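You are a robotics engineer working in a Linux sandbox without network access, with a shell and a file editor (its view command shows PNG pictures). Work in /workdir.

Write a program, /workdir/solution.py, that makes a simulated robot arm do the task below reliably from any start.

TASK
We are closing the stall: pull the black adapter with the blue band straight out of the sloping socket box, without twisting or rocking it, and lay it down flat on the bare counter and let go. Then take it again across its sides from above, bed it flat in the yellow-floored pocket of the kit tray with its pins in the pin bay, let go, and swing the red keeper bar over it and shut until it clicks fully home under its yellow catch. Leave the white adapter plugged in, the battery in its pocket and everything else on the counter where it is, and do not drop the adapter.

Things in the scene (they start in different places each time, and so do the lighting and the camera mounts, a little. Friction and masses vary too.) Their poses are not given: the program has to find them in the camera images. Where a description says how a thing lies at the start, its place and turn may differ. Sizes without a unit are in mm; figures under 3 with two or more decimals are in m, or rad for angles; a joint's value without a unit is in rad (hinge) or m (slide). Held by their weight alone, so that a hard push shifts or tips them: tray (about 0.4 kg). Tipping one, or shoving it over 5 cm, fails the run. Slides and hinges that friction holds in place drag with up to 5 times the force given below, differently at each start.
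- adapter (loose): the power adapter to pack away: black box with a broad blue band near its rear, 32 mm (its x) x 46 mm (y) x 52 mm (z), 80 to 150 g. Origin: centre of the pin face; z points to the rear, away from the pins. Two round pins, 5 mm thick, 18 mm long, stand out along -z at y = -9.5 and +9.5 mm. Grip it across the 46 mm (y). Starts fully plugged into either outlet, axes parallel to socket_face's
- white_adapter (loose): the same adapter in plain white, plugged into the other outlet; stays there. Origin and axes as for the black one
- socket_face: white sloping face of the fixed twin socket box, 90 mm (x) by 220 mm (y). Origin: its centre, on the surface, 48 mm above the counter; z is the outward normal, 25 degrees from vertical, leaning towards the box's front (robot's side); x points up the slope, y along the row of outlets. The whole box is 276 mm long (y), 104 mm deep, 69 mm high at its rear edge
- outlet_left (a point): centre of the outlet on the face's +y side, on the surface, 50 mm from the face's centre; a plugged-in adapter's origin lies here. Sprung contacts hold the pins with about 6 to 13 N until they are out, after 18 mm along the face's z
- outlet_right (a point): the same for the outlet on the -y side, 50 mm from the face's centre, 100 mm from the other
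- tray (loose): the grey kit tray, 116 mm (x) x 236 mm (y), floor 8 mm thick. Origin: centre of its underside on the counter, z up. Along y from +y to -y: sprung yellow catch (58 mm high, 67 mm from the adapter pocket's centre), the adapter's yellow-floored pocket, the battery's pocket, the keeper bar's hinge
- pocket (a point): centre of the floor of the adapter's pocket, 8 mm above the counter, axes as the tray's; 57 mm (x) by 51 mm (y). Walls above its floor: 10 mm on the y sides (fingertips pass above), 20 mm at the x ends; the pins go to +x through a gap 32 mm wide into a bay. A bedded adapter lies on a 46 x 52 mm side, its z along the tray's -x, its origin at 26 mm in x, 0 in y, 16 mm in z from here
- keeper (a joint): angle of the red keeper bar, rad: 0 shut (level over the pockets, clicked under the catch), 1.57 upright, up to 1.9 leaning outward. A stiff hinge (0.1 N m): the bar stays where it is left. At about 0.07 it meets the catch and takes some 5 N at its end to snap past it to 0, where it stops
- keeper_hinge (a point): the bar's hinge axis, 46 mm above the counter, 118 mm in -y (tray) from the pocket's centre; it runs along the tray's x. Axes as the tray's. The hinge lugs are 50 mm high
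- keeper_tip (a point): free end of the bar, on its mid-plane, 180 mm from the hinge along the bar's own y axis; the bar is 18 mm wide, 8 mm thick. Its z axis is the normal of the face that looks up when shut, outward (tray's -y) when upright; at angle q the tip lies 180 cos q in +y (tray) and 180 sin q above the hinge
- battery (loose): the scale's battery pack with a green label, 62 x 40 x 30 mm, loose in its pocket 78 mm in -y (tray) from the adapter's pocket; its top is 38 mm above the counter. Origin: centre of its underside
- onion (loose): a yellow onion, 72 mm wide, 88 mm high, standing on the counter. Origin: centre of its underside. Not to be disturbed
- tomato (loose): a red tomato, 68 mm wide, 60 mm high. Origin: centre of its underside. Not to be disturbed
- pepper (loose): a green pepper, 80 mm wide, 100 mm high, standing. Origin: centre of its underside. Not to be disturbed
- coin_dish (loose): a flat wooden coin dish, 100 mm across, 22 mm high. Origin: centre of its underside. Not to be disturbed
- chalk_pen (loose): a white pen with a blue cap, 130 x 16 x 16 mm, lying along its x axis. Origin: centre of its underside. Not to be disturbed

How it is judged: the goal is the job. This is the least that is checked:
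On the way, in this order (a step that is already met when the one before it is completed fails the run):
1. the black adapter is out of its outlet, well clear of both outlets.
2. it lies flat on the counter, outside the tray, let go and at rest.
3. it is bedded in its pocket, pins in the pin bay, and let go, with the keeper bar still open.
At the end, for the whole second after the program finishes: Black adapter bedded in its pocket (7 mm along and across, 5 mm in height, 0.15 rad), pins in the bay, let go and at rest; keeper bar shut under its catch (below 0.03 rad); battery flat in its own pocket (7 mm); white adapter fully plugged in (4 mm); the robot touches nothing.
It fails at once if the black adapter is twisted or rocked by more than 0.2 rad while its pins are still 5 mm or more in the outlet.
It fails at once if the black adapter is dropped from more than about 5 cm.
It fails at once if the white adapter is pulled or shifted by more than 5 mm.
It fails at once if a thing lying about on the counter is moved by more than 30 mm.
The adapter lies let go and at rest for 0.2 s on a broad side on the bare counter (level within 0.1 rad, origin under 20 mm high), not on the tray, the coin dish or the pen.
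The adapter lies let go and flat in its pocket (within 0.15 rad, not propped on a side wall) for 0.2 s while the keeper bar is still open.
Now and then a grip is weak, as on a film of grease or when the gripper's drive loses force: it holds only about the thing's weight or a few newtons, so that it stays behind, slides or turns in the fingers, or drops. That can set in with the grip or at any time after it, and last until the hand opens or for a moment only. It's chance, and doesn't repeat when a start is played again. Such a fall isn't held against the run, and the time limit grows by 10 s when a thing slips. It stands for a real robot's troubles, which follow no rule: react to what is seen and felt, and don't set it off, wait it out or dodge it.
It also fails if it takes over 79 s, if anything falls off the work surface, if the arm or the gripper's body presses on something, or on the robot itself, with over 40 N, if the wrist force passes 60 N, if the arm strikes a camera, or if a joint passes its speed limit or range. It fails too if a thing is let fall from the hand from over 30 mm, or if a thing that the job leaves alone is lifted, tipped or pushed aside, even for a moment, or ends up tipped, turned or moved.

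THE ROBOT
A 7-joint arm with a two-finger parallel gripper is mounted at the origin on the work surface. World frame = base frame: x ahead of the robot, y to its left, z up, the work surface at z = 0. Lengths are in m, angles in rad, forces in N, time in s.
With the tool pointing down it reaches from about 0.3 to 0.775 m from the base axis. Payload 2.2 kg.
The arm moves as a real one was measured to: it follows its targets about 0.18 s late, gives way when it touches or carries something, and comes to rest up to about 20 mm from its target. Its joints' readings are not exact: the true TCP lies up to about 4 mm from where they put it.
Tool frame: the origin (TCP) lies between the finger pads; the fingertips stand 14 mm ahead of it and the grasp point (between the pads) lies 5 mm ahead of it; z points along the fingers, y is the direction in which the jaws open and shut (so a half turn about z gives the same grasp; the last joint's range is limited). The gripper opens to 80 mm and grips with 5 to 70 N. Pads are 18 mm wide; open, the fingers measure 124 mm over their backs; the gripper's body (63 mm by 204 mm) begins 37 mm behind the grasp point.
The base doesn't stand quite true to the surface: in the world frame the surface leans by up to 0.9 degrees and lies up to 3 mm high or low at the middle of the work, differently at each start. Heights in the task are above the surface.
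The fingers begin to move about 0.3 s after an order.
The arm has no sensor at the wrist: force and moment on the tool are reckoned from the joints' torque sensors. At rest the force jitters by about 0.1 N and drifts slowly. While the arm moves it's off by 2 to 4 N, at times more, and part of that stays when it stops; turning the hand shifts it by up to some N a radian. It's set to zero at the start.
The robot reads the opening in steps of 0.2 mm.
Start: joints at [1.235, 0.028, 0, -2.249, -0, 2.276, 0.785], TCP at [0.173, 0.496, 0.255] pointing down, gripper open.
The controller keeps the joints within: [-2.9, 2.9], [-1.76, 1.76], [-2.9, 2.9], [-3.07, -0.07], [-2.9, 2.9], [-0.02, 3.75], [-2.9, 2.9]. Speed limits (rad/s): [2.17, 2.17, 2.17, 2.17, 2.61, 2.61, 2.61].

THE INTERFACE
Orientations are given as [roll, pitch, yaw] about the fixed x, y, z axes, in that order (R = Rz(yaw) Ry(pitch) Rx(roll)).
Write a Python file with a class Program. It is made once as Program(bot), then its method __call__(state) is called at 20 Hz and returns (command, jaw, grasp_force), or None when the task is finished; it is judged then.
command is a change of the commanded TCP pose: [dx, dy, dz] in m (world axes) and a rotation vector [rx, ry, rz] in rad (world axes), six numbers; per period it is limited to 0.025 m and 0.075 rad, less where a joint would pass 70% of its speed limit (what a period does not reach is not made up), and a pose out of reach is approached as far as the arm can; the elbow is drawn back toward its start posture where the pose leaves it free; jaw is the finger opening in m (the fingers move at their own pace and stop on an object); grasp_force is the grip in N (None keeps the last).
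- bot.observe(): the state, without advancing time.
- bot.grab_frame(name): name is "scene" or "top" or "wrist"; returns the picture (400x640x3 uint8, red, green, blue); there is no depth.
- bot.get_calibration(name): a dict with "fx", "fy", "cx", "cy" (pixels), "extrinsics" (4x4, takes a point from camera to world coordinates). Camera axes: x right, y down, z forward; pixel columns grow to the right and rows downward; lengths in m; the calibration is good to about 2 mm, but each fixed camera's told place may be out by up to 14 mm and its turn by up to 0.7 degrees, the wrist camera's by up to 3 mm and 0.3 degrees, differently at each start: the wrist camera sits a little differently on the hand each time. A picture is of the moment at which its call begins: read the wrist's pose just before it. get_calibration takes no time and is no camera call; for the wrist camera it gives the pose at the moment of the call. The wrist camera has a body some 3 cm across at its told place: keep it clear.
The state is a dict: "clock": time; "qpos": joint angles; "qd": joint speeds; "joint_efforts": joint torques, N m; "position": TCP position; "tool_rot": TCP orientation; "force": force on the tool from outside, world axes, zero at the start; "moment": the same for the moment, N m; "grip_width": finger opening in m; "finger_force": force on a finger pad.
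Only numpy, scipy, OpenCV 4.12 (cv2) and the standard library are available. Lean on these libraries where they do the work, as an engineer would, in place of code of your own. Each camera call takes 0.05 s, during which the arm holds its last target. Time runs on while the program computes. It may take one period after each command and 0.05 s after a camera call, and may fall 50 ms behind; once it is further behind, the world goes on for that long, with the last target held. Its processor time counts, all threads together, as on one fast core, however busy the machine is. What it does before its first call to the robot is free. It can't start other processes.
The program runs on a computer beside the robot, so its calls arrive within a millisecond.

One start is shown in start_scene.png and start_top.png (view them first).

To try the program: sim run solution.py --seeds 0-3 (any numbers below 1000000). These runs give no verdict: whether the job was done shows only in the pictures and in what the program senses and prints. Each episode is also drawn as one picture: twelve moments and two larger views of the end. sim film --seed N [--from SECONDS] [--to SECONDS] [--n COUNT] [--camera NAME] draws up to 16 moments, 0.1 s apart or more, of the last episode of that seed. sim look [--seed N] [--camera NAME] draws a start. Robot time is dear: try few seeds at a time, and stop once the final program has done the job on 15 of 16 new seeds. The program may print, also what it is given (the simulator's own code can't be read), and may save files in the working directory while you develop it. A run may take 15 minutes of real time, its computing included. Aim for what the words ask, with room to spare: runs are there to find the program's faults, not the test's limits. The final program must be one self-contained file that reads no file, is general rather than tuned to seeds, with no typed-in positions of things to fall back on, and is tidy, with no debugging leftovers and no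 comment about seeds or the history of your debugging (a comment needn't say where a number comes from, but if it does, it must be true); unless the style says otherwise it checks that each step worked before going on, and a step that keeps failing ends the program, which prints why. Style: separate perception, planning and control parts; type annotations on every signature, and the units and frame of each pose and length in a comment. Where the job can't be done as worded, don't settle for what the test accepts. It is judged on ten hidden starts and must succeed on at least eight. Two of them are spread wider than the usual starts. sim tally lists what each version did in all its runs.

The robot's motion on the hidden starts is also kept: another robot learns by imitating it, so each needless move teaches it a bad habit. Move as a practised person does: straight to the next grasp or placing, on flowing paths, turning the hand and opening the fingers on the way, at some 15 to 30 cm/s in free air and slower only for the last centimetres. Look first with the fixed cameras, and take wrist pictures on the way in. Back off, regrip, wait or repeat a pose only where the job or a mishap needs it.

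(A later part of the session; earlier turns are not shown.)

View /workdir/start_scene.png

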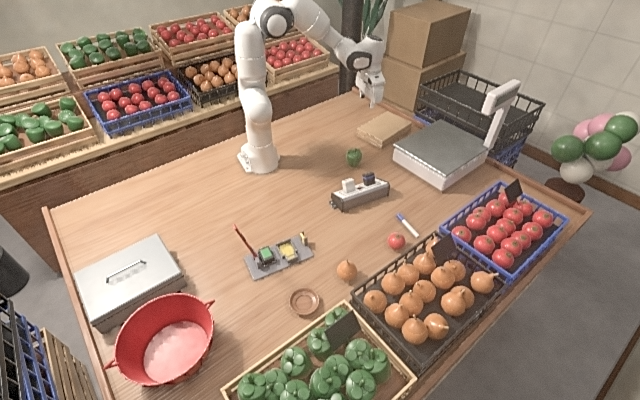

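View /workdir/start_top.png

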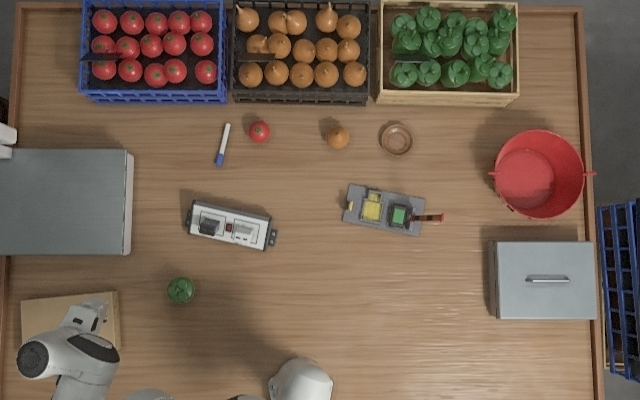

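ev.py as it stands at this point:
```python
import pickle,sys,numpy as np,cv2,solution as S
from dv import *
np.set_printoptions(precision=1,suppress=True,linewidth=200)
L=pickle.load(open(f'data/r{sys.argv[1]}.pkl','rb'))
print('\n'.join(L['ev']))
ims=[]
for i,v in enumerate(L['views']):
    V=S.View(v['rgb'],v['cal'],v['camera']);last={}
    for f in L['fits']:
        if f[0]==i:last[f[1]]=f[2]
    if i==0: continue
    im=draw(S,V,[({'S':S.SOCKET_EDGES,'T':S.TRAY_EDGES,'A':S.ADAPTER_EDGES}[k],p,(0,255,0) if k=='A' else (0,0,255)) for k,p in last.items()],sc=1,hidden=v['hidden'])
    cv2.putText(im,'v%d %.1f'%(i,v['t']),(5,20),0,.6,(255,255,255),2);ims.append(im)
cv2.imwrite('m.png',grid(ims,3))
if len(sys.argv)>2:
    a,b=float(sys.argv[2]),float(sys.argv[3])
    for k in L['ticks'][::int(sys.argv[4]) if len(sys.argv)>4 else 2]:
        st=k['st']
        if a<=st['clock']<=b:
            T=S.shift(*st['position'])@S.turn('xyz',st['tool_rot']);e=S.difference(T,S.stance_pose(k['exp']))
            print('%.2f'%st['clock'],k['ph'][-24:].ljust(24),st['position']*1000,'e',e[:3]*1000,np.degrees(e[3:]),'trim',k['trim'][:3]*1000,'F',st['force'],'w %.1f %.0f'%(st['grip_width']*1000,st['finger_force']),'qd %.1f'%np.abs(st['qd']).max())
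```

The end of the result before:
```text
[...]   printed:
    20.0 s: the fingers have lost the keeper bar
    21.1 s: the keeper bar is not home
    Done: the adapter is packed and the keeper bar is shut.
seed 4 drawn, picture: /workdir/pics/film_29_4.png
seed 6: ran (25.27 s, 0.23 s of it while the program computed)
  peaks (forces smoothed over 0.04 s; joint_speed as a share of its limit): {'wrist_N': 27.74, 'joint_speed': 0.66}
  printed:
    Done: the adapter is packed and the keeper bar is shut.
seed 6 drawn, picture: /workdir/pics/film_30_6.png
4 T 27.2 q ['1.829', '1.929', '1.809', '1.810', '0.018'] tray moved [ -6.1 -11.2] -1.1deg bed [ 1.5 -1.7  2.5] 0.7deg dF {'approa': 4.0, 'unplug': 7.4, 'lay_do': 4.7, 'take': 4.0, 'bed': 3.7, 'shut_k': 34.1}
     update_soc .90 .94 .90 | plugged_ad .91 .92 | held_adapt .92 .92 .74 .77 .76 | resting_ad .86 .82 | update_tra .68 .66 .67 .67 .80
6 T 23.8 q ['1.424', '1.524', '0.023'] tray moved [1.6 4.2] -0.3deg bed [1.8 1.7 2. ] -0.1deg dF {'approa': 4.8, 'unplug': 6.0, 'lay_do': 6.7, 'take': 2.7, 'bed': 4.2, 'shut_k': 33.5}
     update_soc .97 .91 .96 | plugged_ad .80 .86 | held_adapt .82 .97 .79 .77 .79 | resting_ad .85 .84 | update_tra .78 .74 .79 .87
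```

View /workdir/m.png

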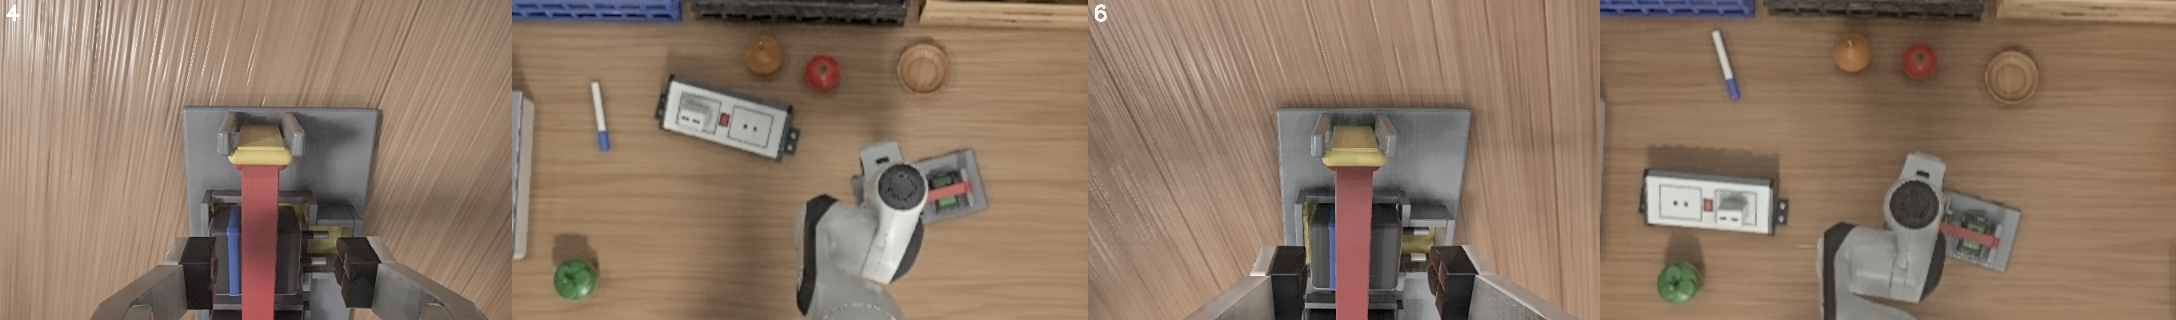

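```bash
cd /workdir; python3 ev.py 4 21 27.5 2 | cut -c1-170 | tail -66;python3 ev.py 6 15 24 2 | cut -c1-170 | tail -90
```

View /workdir/pics/film_30_6.png

```text
21.06 v13 update_keeper 31ms 1.810
27.16 v14 update_tray 6ms True sup 0.80 n 45 [ 484.4 -201.3   10. ] [-0.1  0.5 13.8]
27.16 v14 update_keeper 3ms 0.018
27.16 == []
21.01 shut_keeper/arrive/until [ 539.4 -362.2  247.7] e [ 4.5 -3.4  3.8] [-0.3 -0.7  0.6] trim [-2.2 -2.3  2.2] F [ 1.5  0.4 -3. ] w 44.0 0 qd 0.3
21.16 shut_keeper/move/follow  [ 536.3 -360.5  268.8] e [ 1.4 -1.7  5.2] [-0.3 -0.4  0.3] trim [-2.7 -1.7  0.3] F [ 1.1 -0.2 -0.1] w 44.0 0 qd 0.2
21.26 shut_keeper/move/follow  [ 534.5 -359.7  274.5] e [-0.4 -0.9  6.6] [-0.2 -0.2  0.1] trim [-2.4 -1.5 -1.3] F [ 2.2 -1.1 -0.2] w 44.0 0 qd 0.1
21.36 shut_keeper/move/follow  [ 533.6 -359.2  273.8] e [-1.3 -0.5  0.9] [-0.1  0.1 -0. ] trim [-2.  -1.4 -1.4] F [ 2.3 -1.2 -0.2] w 44.0 0 qd 0.1
21.46 shut_keeper/move/follow  [ 531.6 -357.7  269.3] e [-2.9  0.8 -1.7] [0.3 0.6 0. ] trim [-1.1 -1.7 -0.8] F [ 2.8 -0.5  0.8] w 44.0 0 qd 0.1
21.56 shut_keeper/move/follow  [ 530.3 -356.5  262.6] e [-3.4  1.2 -3.9] [0.5 0.9 0. ] trim [-0.1 -2.1  0.4] F [ 2.1 -0.1  1.3] w 44.0 0 qd 0.2
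21.66 shut_keeper/move/follow  [ 530.1 -356.   255. ] e [-2.7  0.9 -5.3] [ 0.5  0.9 -0. ] trim [ 0.7 -2.3  2. ] F [2.7 0.8 1.8] w 44.0 0 qd 0.3
21.76 shut_keeper/move/follow  [ 530.5 -355.7  247.8] e [-1.2  0.2 -5.7] [ 0.5  0.7 -0.1] trim [ 0.9 -2.3  3.6] F [ 2.6 -0.   2.4] w 44.0 0 qd 0.3
21.86 shut_keeper/move/follow  [ 530.9 -355.5  241.1] e [ 0.3 -0.5 -5.6] [ 0.4  0.5 -0.2] trim [ 0.7 -2.2  5.2] F [2.7 0.5 1.9] w 44.0 0 qd 0.3
21.96 shut_keeper/move/follow  [ 531.2 -355.2  234.7] e [ 1.6 -1.1 -5.1] [ 0.3  0.3 -0.2] trim [ 0.2 -1.8  6.6] F [ 3.2 -0.1  1.6] w 44.0 0 qd 0.3
22.06 shut_keeper/arrive/until [ 531.1 -354.8  228.3] e [ 2.6 -1.7 -4.6] [ 0.2  0.2 -0.2] trim [-0.6 -1.3  7.9] F [4.4 0.6 1.2] w 44.0 0 qd 0.2
22.16 shut_keeper/arrive/until [ 530.3 -354.1  222. ] e [ 2.9 -1.9 -4.1] [ 0.2  0.1 -0.2] trim [-1.5 -0.7  9.1] F [ 4.4 -0.6  1.2] w 44.0 0 qd 0.2
22.26 shut_keeper/close/until  [ 529.  -353.1  216.5] e [ 2.7 -1.9 -2.9] [ 0.1  0.1 -0.2] trim [-2.3 -0.2  9.9] F [4.9 0.7 1.2] w 44.0 0 qd 0.2
22.36 shut_keeper/close/until  [ 527.8 -352.1  212.7] e [ 2.3 -1.7 -1. ] [ 0.1 -0.  -0.2] trim [-2.9  0.3 10.1] F [4.6 0.9 0.8] w 44.0 0 qd 0.2
22.46 shut_keeper/close/until  [ 526.8 -351.3  211.1] e [ 1.9 -1.4  1.3] [-0.  -0.1 -0.1] trim [-3.4  0.7  9.7] F [4.5 0.7 0.5] w 44.0 0 qd 0.1
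22.56 shut_keeper/close/until  [ 526.  -350.5  211.5] e [ 1.5 -0.9  3.4] [-0.1 -0.2 -0.1] trim [-3.8  0.9  8.6] F [4.6 0.4 0. ] w 44.0 0 qd 0.1
22.66 shut_keeper/close/until  [ 525.3 -349.9  212.5] e [ 0.9 -0.3  4.7] [-0.1 -0.2 -0.1] trim [-4.   1.   7.2] F [ 4.5  0.3 -0.4] w 37.9 0 qd 0.0
22.76 shut_keeper/close/until  [ 525.3 -349.4  212.6] e [0.8 0.1 4.9] [-0.2 -0.2 -0. ] trim [-4.2  0.9  5.8] F [ 5.  -0.   0.2] w 28.4 0 qd 0.0
22.86 shut_keeper/close/until  [ 525.7 -348.9  212.2] e [1.2 0.7 4.4] [-0.2 -0.3  0. ] trim [-4.6  0.7  4.5] F [ 5.6 -0.4  0.7] w 18.4 1 qd 0.0
22.96 shut_keeper              [ 525.6 -348.9  212.1] e [1.1 0.7 4.4] [-0.2 -0.3  0. ] trim [-4.9  0.5  3.9] F [ 6.2 -0.8  2.7] w 17.5 50 qd 0.0
23.06 shut_keeper              [ 525.6 -348.9  212.1] e [1.1 0.7 4.4] [-0.2 -0.3  0. ] trim [-5.2  0.3  3.9] F [ 6.3 -0.9  2.9] w 17.5 50 qd 0.0
23.16 shut_keeper              [ 525.6 -348.9  212.1] e [1.1 0.7 4.4] [-0.2 -0.3  0. ] trim [-5.5  0.1  3.9] F [ 6.2 -0.7  4.2] w 17.5 50 qd 0.0
23.26 shut_keeper              [ 525.5 -348.8  212.1] e [1.1 0.3 5.1] [-0.3 -0.4  0. ] trim [-5.8  0.   3.9] F [ 6.8 -1.9  5.5] w 17.5 50 qd 0.2
23.36 shut_keeper              [ 524.9 -348.4  212.3] e [ 1.1 -1.8  6.5] [-0.4 -0.7  0.1] trim [-6.2  0.7  3.9] F [ 7.5 -4.1  8.4] w 17.5 50 qd 0.4
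23.46 shut_keeper              [ 523.3 -344.7  213.6] e [ 1.1 -4.4  8.6] [-0.3 -0.9 -0.2] trim [-6.5  2.3  3.9] F [ 7.8 -4.7 10.8] w 17.5 50 qd 0.7
23.56 shut_keeper              [ 521.8 -335.1  215.7] e [ 2.3 -4.8 10.6] [-0.2 -0.9 -0.4] trim [-7.2  3.8  3.9] F [ 8.2 -4.5 12.3] w 17.5 50 qd 0.9
23.66 shut_keeper              [ 520.  -320.8  217.7] e [ 3.5 -2.5 12. ] [-0.3 -0.7 -0.3] trim [-8.4  4.4  3.9] F [ 3.3 -4.7 11.8] w 17.5 50 qd 1.0
23.76 shut_keeper              [ 516.6 -304.9  218.7] e [ 3.3  0.8 12.9] [-0.6 -0.5 -0.1] trim [-9.3  3.9  3.9] F [ 4.5 -3.5 12.3] w 17.5 50 qd 1.0
23.86 shut_keeper              [ 513.2 -289.3  218.2] e [ 3.2  3.8 13.3] [-0.9 -0.6  0.1] trim [-10.2   2.7   3.9] F [ 6.  -1.1 12.8] w 17.5 50 qd 0.9
23.96 shut_keeper              [ 509.9 -274.8  216.5] e [ 3.1  6.  13.5] [-1.1 -0.8  0.2] trim [-11.1   0.8   3.9] F [ 5.5 -0.2 13.6] w 17.5 50 qd 1.1
24.06 shut_keeper              [ 506.4 -261.6  213.8] e [ 2.7  7.1 13.6] [-1.  -1.   0.3] trim [-11.8  -1.3   3.9] F [ 6.5 -0.1 12.9] w 17.5 50 qd 1.0
24.16 shut_keeper              [ 502.5 -249.4  209.7] e [ 1.9  7.2 13.2] [-0.5 -1.2  0.4] trim [-12.3  -3.4   3.9] F [ 6.   0.1 11.9] w 17.9 10 qd 0.7
24.26 shut_keeper              [ 498.1 -237.5  204.6] e [ 0.8  6.4 12.7] [-0.  -1.2  0.5] trim [-12.5  -5.1   3.9] F [ 6.3  1.6 11.3] w 17.9 10 qd 0.3
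24.36 shut_keeper              [ 493.5 -226.7  198.5] e [-0.3  3.9 12.5] [-0.3 -1.   0.8] trim [-12.3  -6.1   3.9] F [ 5.8  3.3 10.3] w 17.9 10 qd 0.2
24.46 shut_keeper              [ 489.  -215.3  190.7] e [-1.3  2.  12.2] [-0.7 -1.   0.5] trim [-11.9  -6.5   3.9] F [6.8 2.4 8.7] w 17.9 10 qd 0.4
24.56 shut_keeper              [ 482.7 -203.5  180.2] e [-4.3  1.6 11.1] [-0.8 -0.7  0.4] trim [-10.5  -7.    3.9] F [7.8 0.6 6.6] w 17.9 10 qd 0.4
24.66 shut_keeper              [ 476.6 -193.4  167. ] e [-7.6  0.7  9. ] [-0.7 -0.4  0.4] trim [-8.1 -7.2  3.9] F [6.7 3.2 7.8] w 17.9 10 qd 0.4
24.76 shut_keeper              [ 472.2 -183.9  153.2] e [-9.3  0.6  7.6] [-0.6 -0.2  0.4] trim [-5.3 -7.4  3.9] F [5.5 3.1 7. ] w 17.9 10 qd 0.4
24.86 shut_keeper              [ 469.6 -175.2  139.4] e [-9.7  0.9  7. ] [-0.6  0.1  0.4] trim [-2.5 -7.7  3.9] F [2.2 2.6 6.4] w 17.9 10 qd 0.4
24.96 shut_keeper              [ 467.7 -168.2  125. ] e [-9.6  0.7  6.7] [-0.6  0.3  0.4] trim [ 0.2 -8.   3.9] F [0.6 1.8 4.8] w 17.9 10 qd 0.3
25.06 shut_keeper              [ 466.7 -163.   110.3] e [-9.1  0.3  6.7] [-0.7  0.3  0.3] trim [ 2.8 -8.1  3.9] F [2.  2.2 5.8] w 17.9 10 qd 0.4
25.16 shut_keeper              [ 465.9 -159.    95.4] e [-8.6 -0.   6.6] [-0.8  0.2  0.1] trim [ 5.2 -8.1  3.9] F [2.8 2.5 3.9] w 17.9 10 qd 0.4
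25.26 shut_keeper              [ 466.4 -156.9   82.3] e [-7.2 -0.8  6.8] [-0.8  0.1  0.1] trim [ 7.3 -7.9  3.9] F [-0.9  2.5  6.7] w 17.5 50 qd 0.3
25.36 shut_keeper              [ 468.7 -156.6   73.9] e [-4.5 -2.1  8.5] [-0.7 -0.1  0.2] trim [ 8.4 -7.2  3.9] F [-0.6  0.7  6.3] w 17.5 50 qd 0.2
25.46 shut_keeper              [ 471.  -157.    68.7] e [-2.  -3.2 10.3] [-0.7 -0.2  0.2] trim [ 8.8 -6.2  3.9] F [-0.3  0.4  6. ] w 17.5 50 qd 0.2
25.56 shut_keeper              [ 472.5 -157.2   64.5] e [-0.4 -3.6 11.4] [-0.7 -0.2  0.2] trim [ 8.8 -5.2  3.9] F [-0.2  0.   6.2] w 17.5 50 qd 0.1
25.66 shut_keeper              [ 473.3 -157.    61. ] e [ 0.5 -3.5 12.8] [-0.7 -0.2  0.3] trim [ 8.6 -4.2  3.9] F [-1.4  0.9 11.8] w 17.5 50 qd 0.1
25.76 shut_keeper              [ 473.8 -156.9   59.8] e [ 1.1 -3.5 16.6] [-0.9 -0.3  0.4] trim [ 8.2 -3.1  3.9] F [-0.8  0.1 11.5] w 17.5 50 qd 0.1
25.86 shut_keeper              [ 473.7 -156.8   57.4] e [ 1.  -3.4 19.2] [-0.9 -0.4  0.4] trim [ 8.  -2.2  3.9] F [ 0.9  0.3 10. ] w 17.5 50 qd 0.1
25.96 shut_keeper              [ 473.6 -156.4   51.7] e [ 0.8 -3.  18.6] [-0.9 -0.4  0.5] trim [ 7.7 -1.3  3.9] F [ 2.9 -0.3  5. ] w 17.5 50 qd 0.2
26.06 hut_keeper/release/until [ 475.  -156.4   51. ] e [ 2.3 -3.  22.9] [-1.  -0.7  0.5] trim [ 7.7 -1.3  3.9] F [ 0.1  0.8 13.3] w 17.5 50 qd 0.1
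26.16 hut_keeper/release/until [ 475.1 -156.5   51.4] e [ 2.4 -3.1 28.2] [-1.  -0.7  0.3] trim [ 7.7 -1.3  3.9] F [2.3 0.9 5.3] w 17.5 50 qd 0.1
26.26 hut_keeper/release/until [ 474.9 -156.6   51.6] e [ 0.7 -0.3  1.5] [-0.9 -0.4  0.1] trim [ 7.7 -1.3  3.9] F [ 4.7  0.9 -0.5] w 17.5 50 qd 0.0
26.36 hut_keeper/release/until [ 474.7 -156.6   51.5] e [ 0.5 -0.3  1.5] [-0.8 -0.4 -0. ] trim [ 7.7 -1.3  3.9] F [ 4.1  0.9 -0. ] w 19.7 0 qd 0.0
26.46 shut_keeper/move/follow  [ 474.5 -156.4   51.4] e [ 0.3 -0.1  1.3] [-0.8 -0.3 -0.2] trim [ 7.6 -1.3  3.3] F [ 4.   1.  -0.3] w 28.4 0 qd 0.0
26.56 shut_keeper/move/follow  [ 474.4 -156.2   51.4] e [0.2 0.  1.3] [-0.7 -0.3 -0.3] trim [ 7.6 -1.3  3. ] F [ 3.9  0.8 -0.2] w 38.1 0 qd 0.1
26.66 shut_keeper/move/follow  [ 474.8 -156.5   51.7] e [ 0.6 -0.2  1.1] [-0.6 -0.3 -0.3] trim [ 7.4 -1.2  2.7] F [ 3.2  1.  -0.4] w 43.4 0 qd 0.1
26.76 shut_keeper/move/follow  [ 476.  -157.    53.5] e [ 1.8 -0.7 -0.3] [-0.4 -0.2 -0.3] trim [ 6.8 -1.   3. ] F [ 3.   1.3 -1.3] w 43.8 0 qd 0.1
26.86 shut_keeper/arrive/until [ 477.2 -157.3   59.4] e [ 2.9 -1.  -2.3] [-0.3 -0.  -0.2] trim [ 5.9 -0.7  3.9] F [ 2.2  1.3 -2.6] w 44.0 0 qd 0.3
26.96 shut_keeper/arrive/until [ 478.4 -157.5   71.3] e [ 4.1 -1.2 -3.3] [-0.2  0.1 -0.1] trim [ 4.6 -0.3  5. ] F [ 2.   0.9 -3. ] w 44.0 0 qd 0.4
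27.06 shut_keeper/arrive/until [ 479.7 -157.6   87.5] e [ 5.5 -1.3 -2.4] [-0.1  0.3 -0. ] trim [3.  0.1 5.6] F [ 2.9  0.6 -0.4] w 44.0 0 qd 0.4
27.16                          [ 480.8 -157.7  103.8] e [ 6.5 -1.5 -0.1] [-0.   0.3 -0. ] trim [2.  0.3 5.6] F [4.7 0.9 0.7] w 44.0 0 qd 0.4
23.77 v13 update_tray 6ms True sup 0.87 n 52 [ 440.4 -109.9   10. ] [ -0.3   0.8 -17.2]
23.77 v13 update_keeper 0ms 0.023
23.77 == []
15.03 bed/move/follow          [ 439.  -112.6   65.7] e [0.9 0.2 1.2] [-0.1 -0.1  0.4] trim [ 7.5 -1.  -3.7] F [ 1.4 -5.9  1.6] w 45.6 50 qd 0.1
15.12 bed/move/follow          [ 439.3 -112.8   62.8] e [ 1.4  0.4 -0.2] [-0.1 -0.   0.4] trim [ 7.1 -1.2 -3.7] F [ 1.8 -5.8  1.5] w 45.6 50 qd 0.1
15.22 bed/move/follow          [ 439.4 -112.9   61.4] e [1.6 0.7 0.3] [-0.   0.   0.4] trim [ 6.6 -1.4 -3.7] F [ 2.  -6.1  2.1] w 45.6 50 qd 0.1
15.32 bed/move/follow          [ 439.  -113.1   60.1] e [1.2 0.3 0.4] [0.1 0.  0.2] trim [ 6.3 -1.5 -3.9] F [ 2.3 -6.2  1.9] w 45.6 50 qd 0.1
15.43 bed/touch_down/follow    [ 438.5 -113.2   57.9] e [ 0.6 -0.1  0.8] [ 0.1 -0.   0. ] trim [ 6.2 -1.4 -4.2] F [ 3.  -5.7  2.2] w 45.6 50 qd 0.1
15.53 bed/touch_down/follow    [ 437.9 -113.1   54.6] e [ 0.  -0.2  1.1] [ 0.2 -0.1 -0. ] trim [ 6.2 -1.4 -4.5] F [ 2.5 -6.   2. ] w 45.6 50 qd 0.1
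15.62 bed/touch_down/follow    [ 437.6 -112.9   50.6] e [-0.3 -0.1  1. ] [ 0.1 -0.1 -0. ] trim [ 6.3 -1.3 -4.8] F [ 2.3 -5.8  1.9] w 45.6 50 qd 0.1
15.72 bed/touch_down/follow    [ 437.5 -112.6   46.5] e [-0.4  0.2  0.6] [ 0.1 -0.1  0. ] trim [ 6.4 -1.4 -5. ] F [ 2.3 -4.6  1.5] w 45.6 50 qd 0.1
15.82 bed/touch_down/follow    [ 437.6 -112.5   42.7] e [-0.2  0.4  0.1] [ 0.1 -0.   0. ] trim [ 6.5 -1.5 -4.9] F [ 3.1 -4.7  0.7] w 45.6 50 qd 0.1
15.93 bed/touch_down/follow    [ 437.8 -112.4   39.5] e [ 0.   0.5 -0.3] [ 0.1 -0.  -0. ] trim [ 6.5 -1.7 -4.8] F [ 2.9 -5.1  0.3] w 45.6 50 qd 0.1
16.02 bed/touch_down/follow    [ 438.5 -112.6   38. ] e [0.8 0.3 0.7] [ 0.1 -0.1 -0.1] trim [ 6.2 -1.8 -5. ] F [ 2.5 -5.6  2.4] w 45.6 50 qd 0.0
16.12 bed/let_go/release/until [ 439.2 -112.8   37.8] e [1.5 0.1 3.1] [ 0.1 -0.3 -0.1] trim [ 6.2 -1.8 -5. ] F [ 1.2 -5.2  3.9] w 45.6 50 qd 0.0
16.23 bed/let_go/release/until [ 439.7 -112.8   38. ] e [2.  0.  5.7] [ 0.1 -0.4 -0.2] trim [ 6.2 -1.8 -5. ] F [ 1.3 -5.7  0.7] w 45.6 50 qd 0.0
16.32 bed/let_go/release/until [ 440.2 -112.2   38.1] e [1.2 0.5 0.2] [ 0.2 -0.4 -0.2] trim [ 6.2 -1.8 -5. ] F [ 1.6 -5.9  0.1] w 45.6 50 qd 0.0
16.43 bed/let_go/release/until [ 440.4 -111.3   38. ] e [1.4 1.4 0.1] [ 0.2 -0.4 -0.2] trim [ 6.2 -1.8 -5. ] F [ 1.8 -6.3  0.6] w 47.9 0 qd 0.0
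16.52 bed/move/follow          [ 440.8 -110.9   38.1] e [1.8 1.8 0.2] [ 0.2 -0.4 -0.2] trim [ 5.5 -2.5 -5.1] F [ 1.9 -6.5  0.6] w 55.6 0 qd 0.0
16.62 bed/move/follow          [ 441.  -110.9   38.1] e [2.  1.8 0.3] [ 0.1 -0.4 -0.2] trim [ 4.9 -3.  -5.1] F [ 2.2 -6.3  0.3] w 57.7 0 qd 0.1
16.73 bed/move/follow          [ 440.9 -111.5   38.1] e [1.9 1.3 0. ] [ 0.  -0.4  0. ] trim [ 4.4 -3.3 -5.1] F [ 2.4 -6.5  0.3] w 57.9 0 qd 0.1
16.82 bed/move/follow          [ 440.7 -112.    38.1] e [ 1.7  0.7 -1.4] [-0.1 -0.3  0.2] trim [ 3.9 -3.5 -4.6] F [ 2.4 -6.5  0.4] w 57.9 0 qd 0.1
16.93 bed/move/follow          [ 440.1 -112.    38.4] e [ 1.2  0.7 -4.6] [-0.1 -0.1  0.3] trim [ 3.6 -3.7 -3.1] F [ 2.5 -6.6 -0.4] w 58.1 0 qd 0.1
17.02 bed/move/follow          [ 440.  -111.6   41.6] e [ 1.   0.9 -7.3] [-0.1  0.2  0.3] trim [ 3.3 -3.9 -0.7] F [ 2.8 -7.  -2.1] w 58.1 0 qd 0.2
17.12 approach_keeper/follow   [ 441.6 -110.6   49.7] e [ 2.1  0.6 -7.6] [-0.   0.3  0.2] trim [ 2.7 -4.   1.6] F [ 2.4 -6.4 -2.5] w 58.1 0 qd 0.3
17.27 approach_keeper/follow   [ 446.5 -107.    70.2] e [ 5.2 -1.7 -4.5] [-0.2  0.3  0.2] trim [ 0.8 -3.7  2.4] F [ 0.7 -6.  -1.9] w 58.1 0 qd 0.4
17.38 approach_keeper/follow   [ 449.6 -103.5   86.5] e [ 6.3 -4.1 -2. ] [-0.4  0.3 -0. ] trim [-1.1 -2.7  2.1] F [ 2.2 -5.3 -1.8] w 58.1 0 qd 0.5
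17.48 approach_keeper/follow   [452.3 -98.5 104.6] e [ 7.3 -4.6  1.4] [-0.6  0.3 -0.7] trim [-3.2 -1.2  1.9] F [ 1.9 -5.9 -2.2] w 58.1 0 qd 0.5
17.57 approach_keeper/follow   [453.5 -93.1 122.8] e [ 7.  -3.3  3.7] [-0.6  0.2 -0.8] trim [-5.3 -0.4  0.6] F [ 0.9 -5.8 -2.6] w 51.8 0 qd 0.7
17.68 approach_keeper/follow   [452.7 -88.7 140.1] e [ 5.3 -1.3  4.4] [-0.4  0.1 -0.6] trim [-6.7 -0.2 -0.7] F [ 1.6 -5.  -2.2] w 45.2 0 qd 1.0
17.77 approach_keeper/follow   [450.6 -86.7 155.3] e [2.8 0.1 3.7] [-0.1  0.2 -0.5] trim [-7.4 -0.3 -1.8] F [ 1.5 -4.3 -0.9] w 44.0 0 qd 1.1
17.88 approach_keeper/follow   [447.9 -87.4 167.6] e [0.3 0.8 2.4] [ 0.2  0.2 -0.5] trim [-7.3 -0.6 -2.4] F [ 2.5 -3.9 -1.4] w 44.0 0 qd 1.2
17.98 approach_keeper/follow   [445.7 -90.  177.7] e [-1.3  0.9  1. ] [ 0.3  0.1 -0.4] trim [-6.8 -0.9 -2.6] F [ 1.7 -2.6 -1.7] w 44.0 0 qd 1.2
18.07 approach_keeper/follow   [444.2 -93.4 186.8] e [-1.9  0.9 -0.3] [ 0.4 -0.  -0.3] trim [-6.3 -1.1 -2.5] F [ 1.1 -3.  -1.8] w 44.0 0 qd 1.2
18.18 approach_keeper/follow   [442.9 -96.3 196.1] e [-2.2  1.4 -1.3] [ 0.5 -0.3 -0.3] trim [-5.6 -1.6 -2. ] F [ 0.6 -2.2 -0.9] w 44.0 0 qd 1.2
18.27 approach_keeper/follow   [441.9 -99.  206.4] e [-2.3  2.2 -1.4] [ 0.5 -0.4 -0.2] trim [-4.9 -2.3 -1.6] F [ 0.6 -1.4  0.8] w 44.0 0 qd 1.1
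18.38 approach_keeper/follow   [ 441.3 -102.2  217.3] e [-2.   2.5 -0.8] [ 0.3 -0.4 -0.1] trim [-4.4 -3.  -1.4] F [ 0.8 -1.7 -0.5] w 44.0 0 qd 1.1
18.48 approach_keeper/follow   [ 440.5 -106.6  227.6] e [-1.7  2.1 -0.3] [ 0.2 -0.4 -0.1] trim [-4.  -3.7 -1.4] F [ 0.9 -0.8  0. ] w 44.0 0 qd 1.1
18.57 approach_keeper/follow   [ 438.5 -113.3  235.2] e [-2.   1.2 -0.8] [ 0.1 -0.2 -0.2] trim [-3.4 -4.  -1.3] F [1.  0.3 0. ] w 44.0 0 qd 1.2
18.68 roach_keeper/move/follow [ 434.9 -124.1  239. ] e [-2.9 -0.4 -1.9] [-0.4  0.1 -0.3] trim [-2.5 -3.9 -0.8] F [0.4 0.8 0.4] w 44.0 0 qd 1.2
18.77 roach_keeper/move/follow [ 430.6 -137.4  239.7] e [-3.5 -1.8 -3. ] [-0.7  0.3 -0.1] trim [-1.5 -3.3  0.1] F [0.6 0.6 0.4] w 44.0 0 qd 1.4
18.88 shut_keeper/move/follow  [ 426.  -151.   239.8] e [-4.  -1.9 -3.3] [-0.8  0.4 -0.1] trim [-0.4 -2.7  1.1] F [-1.  -0.4 -1. ] w 44.0 0 qd 1.4
19.02 shut_keeper/move/follow  [ 418.8 -169.5  241.1] e [-4.9 -0.4 -0.4] [-0.7  0.3 -0.7] trim [ 1.5 -2.   1.3] F [-0.8  1.3  0.4] w 44.0 0 qd 0.8
19.12 shut_keeper/move/follow  [ 414.8 -180.4  240.1] e [-4.9  1.8  2. ] [-0.6  0.  -0.7] trim [ 3.1 -2.   0.6] F [0.  2.3 1.3] w 44.0 0 qd 0.7
19.23 shut_keeper/arrive/until [ 411.4 -191.4  236.4] e [-4.6  2.9  3.5] [-0.2 -0.1 -0.4] trim [ 4.3 -3.2 -0.6] F [0.3 2.3 2. ] w 44.0 0 qd 0.5
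19.32 shut_keeper/arrive/until [ 409.3 -200.6  231.1] e [-3.7  3.5  4. ] [ 0.1  0.1 -0.1] trim [ 5.3 -4.1 -1.7] F [0.9 2.2 2.4] w 44.0 0 qd 0.4
19.43 shut_keeper/arrive/until [ 408.5 -207.9  225.5] e [-2.4  3.2  3.4] [0.2 0.3 0.2] trim [ 6.  -4.9 -2.6] F [0.4 1.  3.2] w 44.0 0 qd 0.4
19.52 shut_keeper/close/until  [ 408.6 -213.5  220.6] e [-0.8  2.2  2.2] [0.2 0.5 0.2] trim [ 6.1 -5.5 -3.2] F [-0.7  1.   2.4] w 44.0 0 qd 0.2
19.62 shut_keeper/close/until  [ 409.  -217.8  217. ] e [0.4 0.6 0.9] [0.1 0.5 0.1] trim [ 5.9 -5.5 -3.3] F [-0.2  0.4  2.1] w 44.0 0 qd 0.1
19.73 shut_keeper/close/until  [ 409.  -220.5  214.9] e [ 0.6 -1.  -0.3] [ 0.1  0.5 -0. ] trim [ 5.7 -5.1 -3.1] F [-0.2  0.1  2.7] w 44.0 0 qd 0.1
19.82 shut_keeper/close/until  [ 408.6 -221.5  214.1] e [ 0.4 -1.8 -0.9] [ 0.1  0.5 -0.1] trim [ 5.7 -4.6 -2.8] F [-0.   0.4  3.2] w 41.8 0 qd 0.1
19.93 shut_keeper/close/until  [ 408.8 -221.4  214.2] e [ 0.5 -1.7 -0.8] [ 0.1  0.4 -0.1] trim [ 5.5 -4.1 -2.6] F [-0.   0.6  3.4] w 33.1 0 qd 0.1
20.02 shut_keeper/close/until  [ 409.4 -220.8  214.3] e [ 1.1 -1.1 -0.7] [ 0.1  0.4 -0.1] trim [ 5.2 -3.8 -2.4] F [-0.6  0.4  3. ] w 23.4 0 qd 0.1
20.12 shut_keeper/close/until  [ 410.  -220.3  214.4] e [ 1.8 -0.6 -0.6] [ 0.1  0.3 -0. ] trim [ 4.6 -3.7 -2.2] F [-1.4 -0.   2.3] w 17.3 50 qd 0.1
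20.23 shut_keeper              [ 410.  -220.4  214.5] e [ 1.8 -0.6 -0.6] [ 0.1  0.3 -0. ] trim [ 4.1 -3.5 -2.2] F [-1.1  0.7  1.1] w 17.3 50 qd 0.1
20.32 shut_keeper              [ 410.  -220.3  214.5] e [ 1.7 -0.6 -0.6] [ 0.1  0.3 -0. ] trim [ 3.6 -3.3 -2.2] F [-0.7  0.5  1.3] w 17.3 50 qd 0.1
20.43 shut_keeper              [ 410.1 -220.2  214.4] e [ 1.8 -0.6 -0.4] [ 0.1  0.3 -0. ] trim [ 3.1 -3.2 -2.2] F [-1.9 -0.3  4.1] w 17.3 50 qd 0.1
20.52 shut_keeper              [ 410.8 -218.6  214.1] e [ 2.1 -0.3  0.7] [0.4 0.1 0.2] trim [ 2.5 -3.  -2.2] F [-4.9 -0.8  9.5] w 17.3 50 qd 0.1
20.62 shut_keeper              [ 412.3 -215.1  213.7] e [ 2.3 -1.1  2.8] [ 0.6 -0.   0.4] trim [ 1.9 -2.6 -2.2] F [-5.4 -2.3 12. ] w 17.3 50 qd 0.6
20.73 shut_keeper              [ 414.4 -207.8  213. ] e [ 2.  -2.1  4.9] [0.6 0.  0.2] trim [ 1.4 -1.8 -2.2] F [-4.4 -0.9 10.2] w 17.3 50 qd 1.0
20.82 shut_keeper              [ 417.7 -196.6  211.1] e [ 1.9 -1.9  5.9] [ 0.5 -0.1  0. ] trim [ 0.8 -1.2 -2.2] F [-3.5  0.3  8.9] w 17.3 50 qd 1.2
20.93 shut_keeper              [ 421.7 -182.3  207.4] e [ 2.1 -0.1  5.4] [ 0.6 -0.3  0. ] trim [ 0.2 -1.3 -2.2] F [-0.7 -3.   0.6] w 17.3 50 qd 1.1
21.02 shut_keeper              [ 424.9 -167.   201.5] e [1.4 1.8 3.9] [ 0.6 -0.6  0.2] trim [-0.1 -1.9 -2.2] F [-0.7 -3.3  0.7] w 17.9 10 qd 0.7
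21.12 shut_keeper              [ 428.1 -152.6  194. ] e [0.4 2.3 2. ] [ 0.8 -0.7  0.5] trim [-0.2 -2.6 -2.2] F [ 1.4 -4.4  0.4] w 17.9 10 qd 0.3
21.23 shut_keeper              [ 431.5 -140.4  185.8] e [-0.3  0.6  0.7] [ 0.5 -0.7  0.7] trim [-0.1 -2.8 -2.2] F [ 0.8 -2.6  1.3] w 17.9 10 qd 0.2
21.32 shut_keeper              [ 434.3 -129.6  176.6] e [-1.3 -1.4  0.1] [ 0.2 -0.6  0.9] trim [ 0.3 -2.3 -2.2] F [ 0.8 -2.8  2.2] w 17.9 10 qd 0.3
21.43 shut_keeper              [ 437.  -119.1  166.1] e [-2.  -2.4 -0.2] [ 0.2 -0.5  0.9] trim [ 1.  -1.5 -2.2] F [-1.1 -2.6  4. ] w 17.9 10 qd 0.3
21.52 shut_keeper              [ 439.5 -109.1  154. ] e [-2.4 -2.7 -0.6] [ 0.2 -0.5  0.9] trim [ 1.7 -0.8 -2.2] F [-1.8 -1.8  3.1] w 17.9 10 qd 0.4
21.62 shut_keeper              [ 441.7 -100.   140.5] e [-2.7 -2.6 -1.2] [ 0.1 -0.4  0.8] trim [ 2.5 -0.  -2.2] F [ 0.1 -1.3  2.2] w 17.9 10 qd 0.4
21.73 shut_keeper              [443.6 -92.1 126.1] e [-3.  -2.5 -1.9] [ 0.1 -0.3  0.6] trim [ 3.3  0.6 -2.2] F [-1. -3.  3.] w 17.9 10 qd 0.4
21.82 shut_keeper              [445.  -85.6 111.3] e [-3.4 -2.4 -2.3] [-0.  -0.3  0.5] trim [ 4.3  1.3 -2.2] F [ 0.  -2.5  1.8] w 17.9 10 qd 0.4
21.93 shut_keeper              [445.9 -80.4  96.8] e [-3.8 -2.3 -1.9] [-0.1 -0.5  0.4] trim [ 5.4  1.9 -2.2] F [-1.5 -1.8  1.9] w 17.9 10 qd 0.4
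22.02 shut_keeper              [446.7 -76.9  84. ] e [-3.9 -2.5 -0.3] [-0.2 -0.6  0.5] trim [ 6.5  2.6 -2.2] F [-2.7 -2.2  3.4] w 17.3 50 qd 0.3
22.12 shut_keeper              [447.6 -74.9  74.7] e [-3.6 -2.7  2.3] [-0.2 -0.6  0.6] trim [ 7.6  3.3 -2.2] F [-5.3 -1.2  5.3] w 17.5 50 qd 0.2
22.23 shut_keeper              [448.9 -73.3  68.7] e [-2.5 -2.2  4.9] [-0.1 -0.6  0.7] trim [ 8.2  3.9 -2.2] F [-7.4 -1.7 13.1] w 17.5 50 qd 0.1
22.32 shut_keeper              [450.3 -72.6  67.2] e [-1.2 -1.9  9.3] [-0.1 -0.7  0.6] trim [ 8.4  4.4 -2.2] F [-7.5 -1.5 11.5] w 17.5 50 qd 0.0
22.43 shut_keeper              [451.  -72.   65.9] e [-0.4 -1.5 13.1] [-0.2 -0.8  0.6] trim [ 8.5  4.9 -2.2] F [-6.9 -2.4 10.6] w 17.5 50 qd 0.1
22.52 shut_keeper              [451.4 -71.3  62.3] e [ 0.  -0.9 14.5] [-0.2 -0.8  0.7] trim [ 8.5  5.1 -2.2] F [-5.5 -2.3  6.1] w 17.5 50 qd 0.2
22.62 hut_keeper/release/until [452.2 -70.6  57.5] e [ 0.8 -0.2 14.7] [-0.2 -0.9  0.8] trim [ 8.5  5.1 -2.2] F [-16.3   0.4  33.7] w 17.5 50 qd 0.0
22.73 hut_keeper/release/until [453.1 -70.4  58.4] e [ 1.7 -0.  20.6] [-0.2 -1.1  0.7] trim [ 8.5  5.1 -2.2] F [-9.5 -1.  14. ] w 17.5 50 qd 0.0
22.82 hut_keeper/release/until [452.9 -70.2  58.9] e [0.7 0.3 1.4] [-0.2 -0.9  0.7] trim [ 8.5  5.1 -2.2] F [-4.  -0.4  2.5] w 17.5 50 qd 0.0
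22.93 hut_keeper/release/until [452.8 -70.2  58.9] e [0.6 0.4 1.4] [-0.2 -0.8  0.7] trim [ 8.5  5.1 -2.2] F [-3.7 -0.4  2.2] w 17.5 50 qd 0.0
23.02 shut_keeper/move/follow  [453.  -69.2  58.9] e [0.8 1.4 1.3] [-0.2 -0.8  0.9] trim [ 8.3  4.7 -2.5] F [-3.1  0.8 -0.7] w 23.6 0 qd 0.0
23.12 shut_keeper/move/follow  [453.3 -67.3  58.9] e [1.1 3.3 1.3] [-0.2 -0.8  1. ] trim [ 7.9  3.6 -3. ] F [-2.7  0.5 -1. ] w 33.1 0 qd 0.0
23.23 shut_keeper/move/follow  [453.4 -66.3  58.9] e [1.2 4.3 1.3] [-0.1 -0.8  0.9] trim [ 7.6  2.3 -3.3] F [-2.7  0.  -0.4] w 42.0 0 qd 0.1
23.32 shut_keeper/move/follow  [454.2 -66.6  59.4] e [2.  4.  0.3] [ 0.  -0.7  0.5] trim [ 7.   1.2 -3.2] F [-3.2 -0.3 -1. ] w 43.8 0 qd 0.1
23.43 shut_keeper/move/follow  [455.4 -67.1  62. ] e [ 3.2  3.5 -2.5] [ 0.1 -0.4  0.2] trim [ 5.9  0.2 -2.2] F [-3.2  0.3 -1.3] w 44.0 0 qd 0.2
23.52 shut_keeper/arrive/until [456.2 -67.7  69.7] e [ 4.1  2.9 -5.4] [ 0.1 -0.1  0. ] trim [ 4.7 -0.6 -0.4] F [-2.8 -0.3 -2.9] w 44.0 0 qd 0.4
23.62 shut_keeper/arrive/until [457.  -68.4  83.4] e [ 4.8  2.2 -6.2] [ 0.1  0.3 -0.1] trim [ 3.3 -1.2  1.5] F [-2.2 -0.5 -0.3] w 44.0 0 qd 0.5
23.73 shut_keeper/arrive/until [457.9 -69.2 100.4] e [ 5.7  1.4 -4.3] [-0.   0.4 -0.2] trim [ 1.6 -1.5  2.5] F [-2.7 -0.3 -0.6] w 44.0 0 qd 0.5
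```

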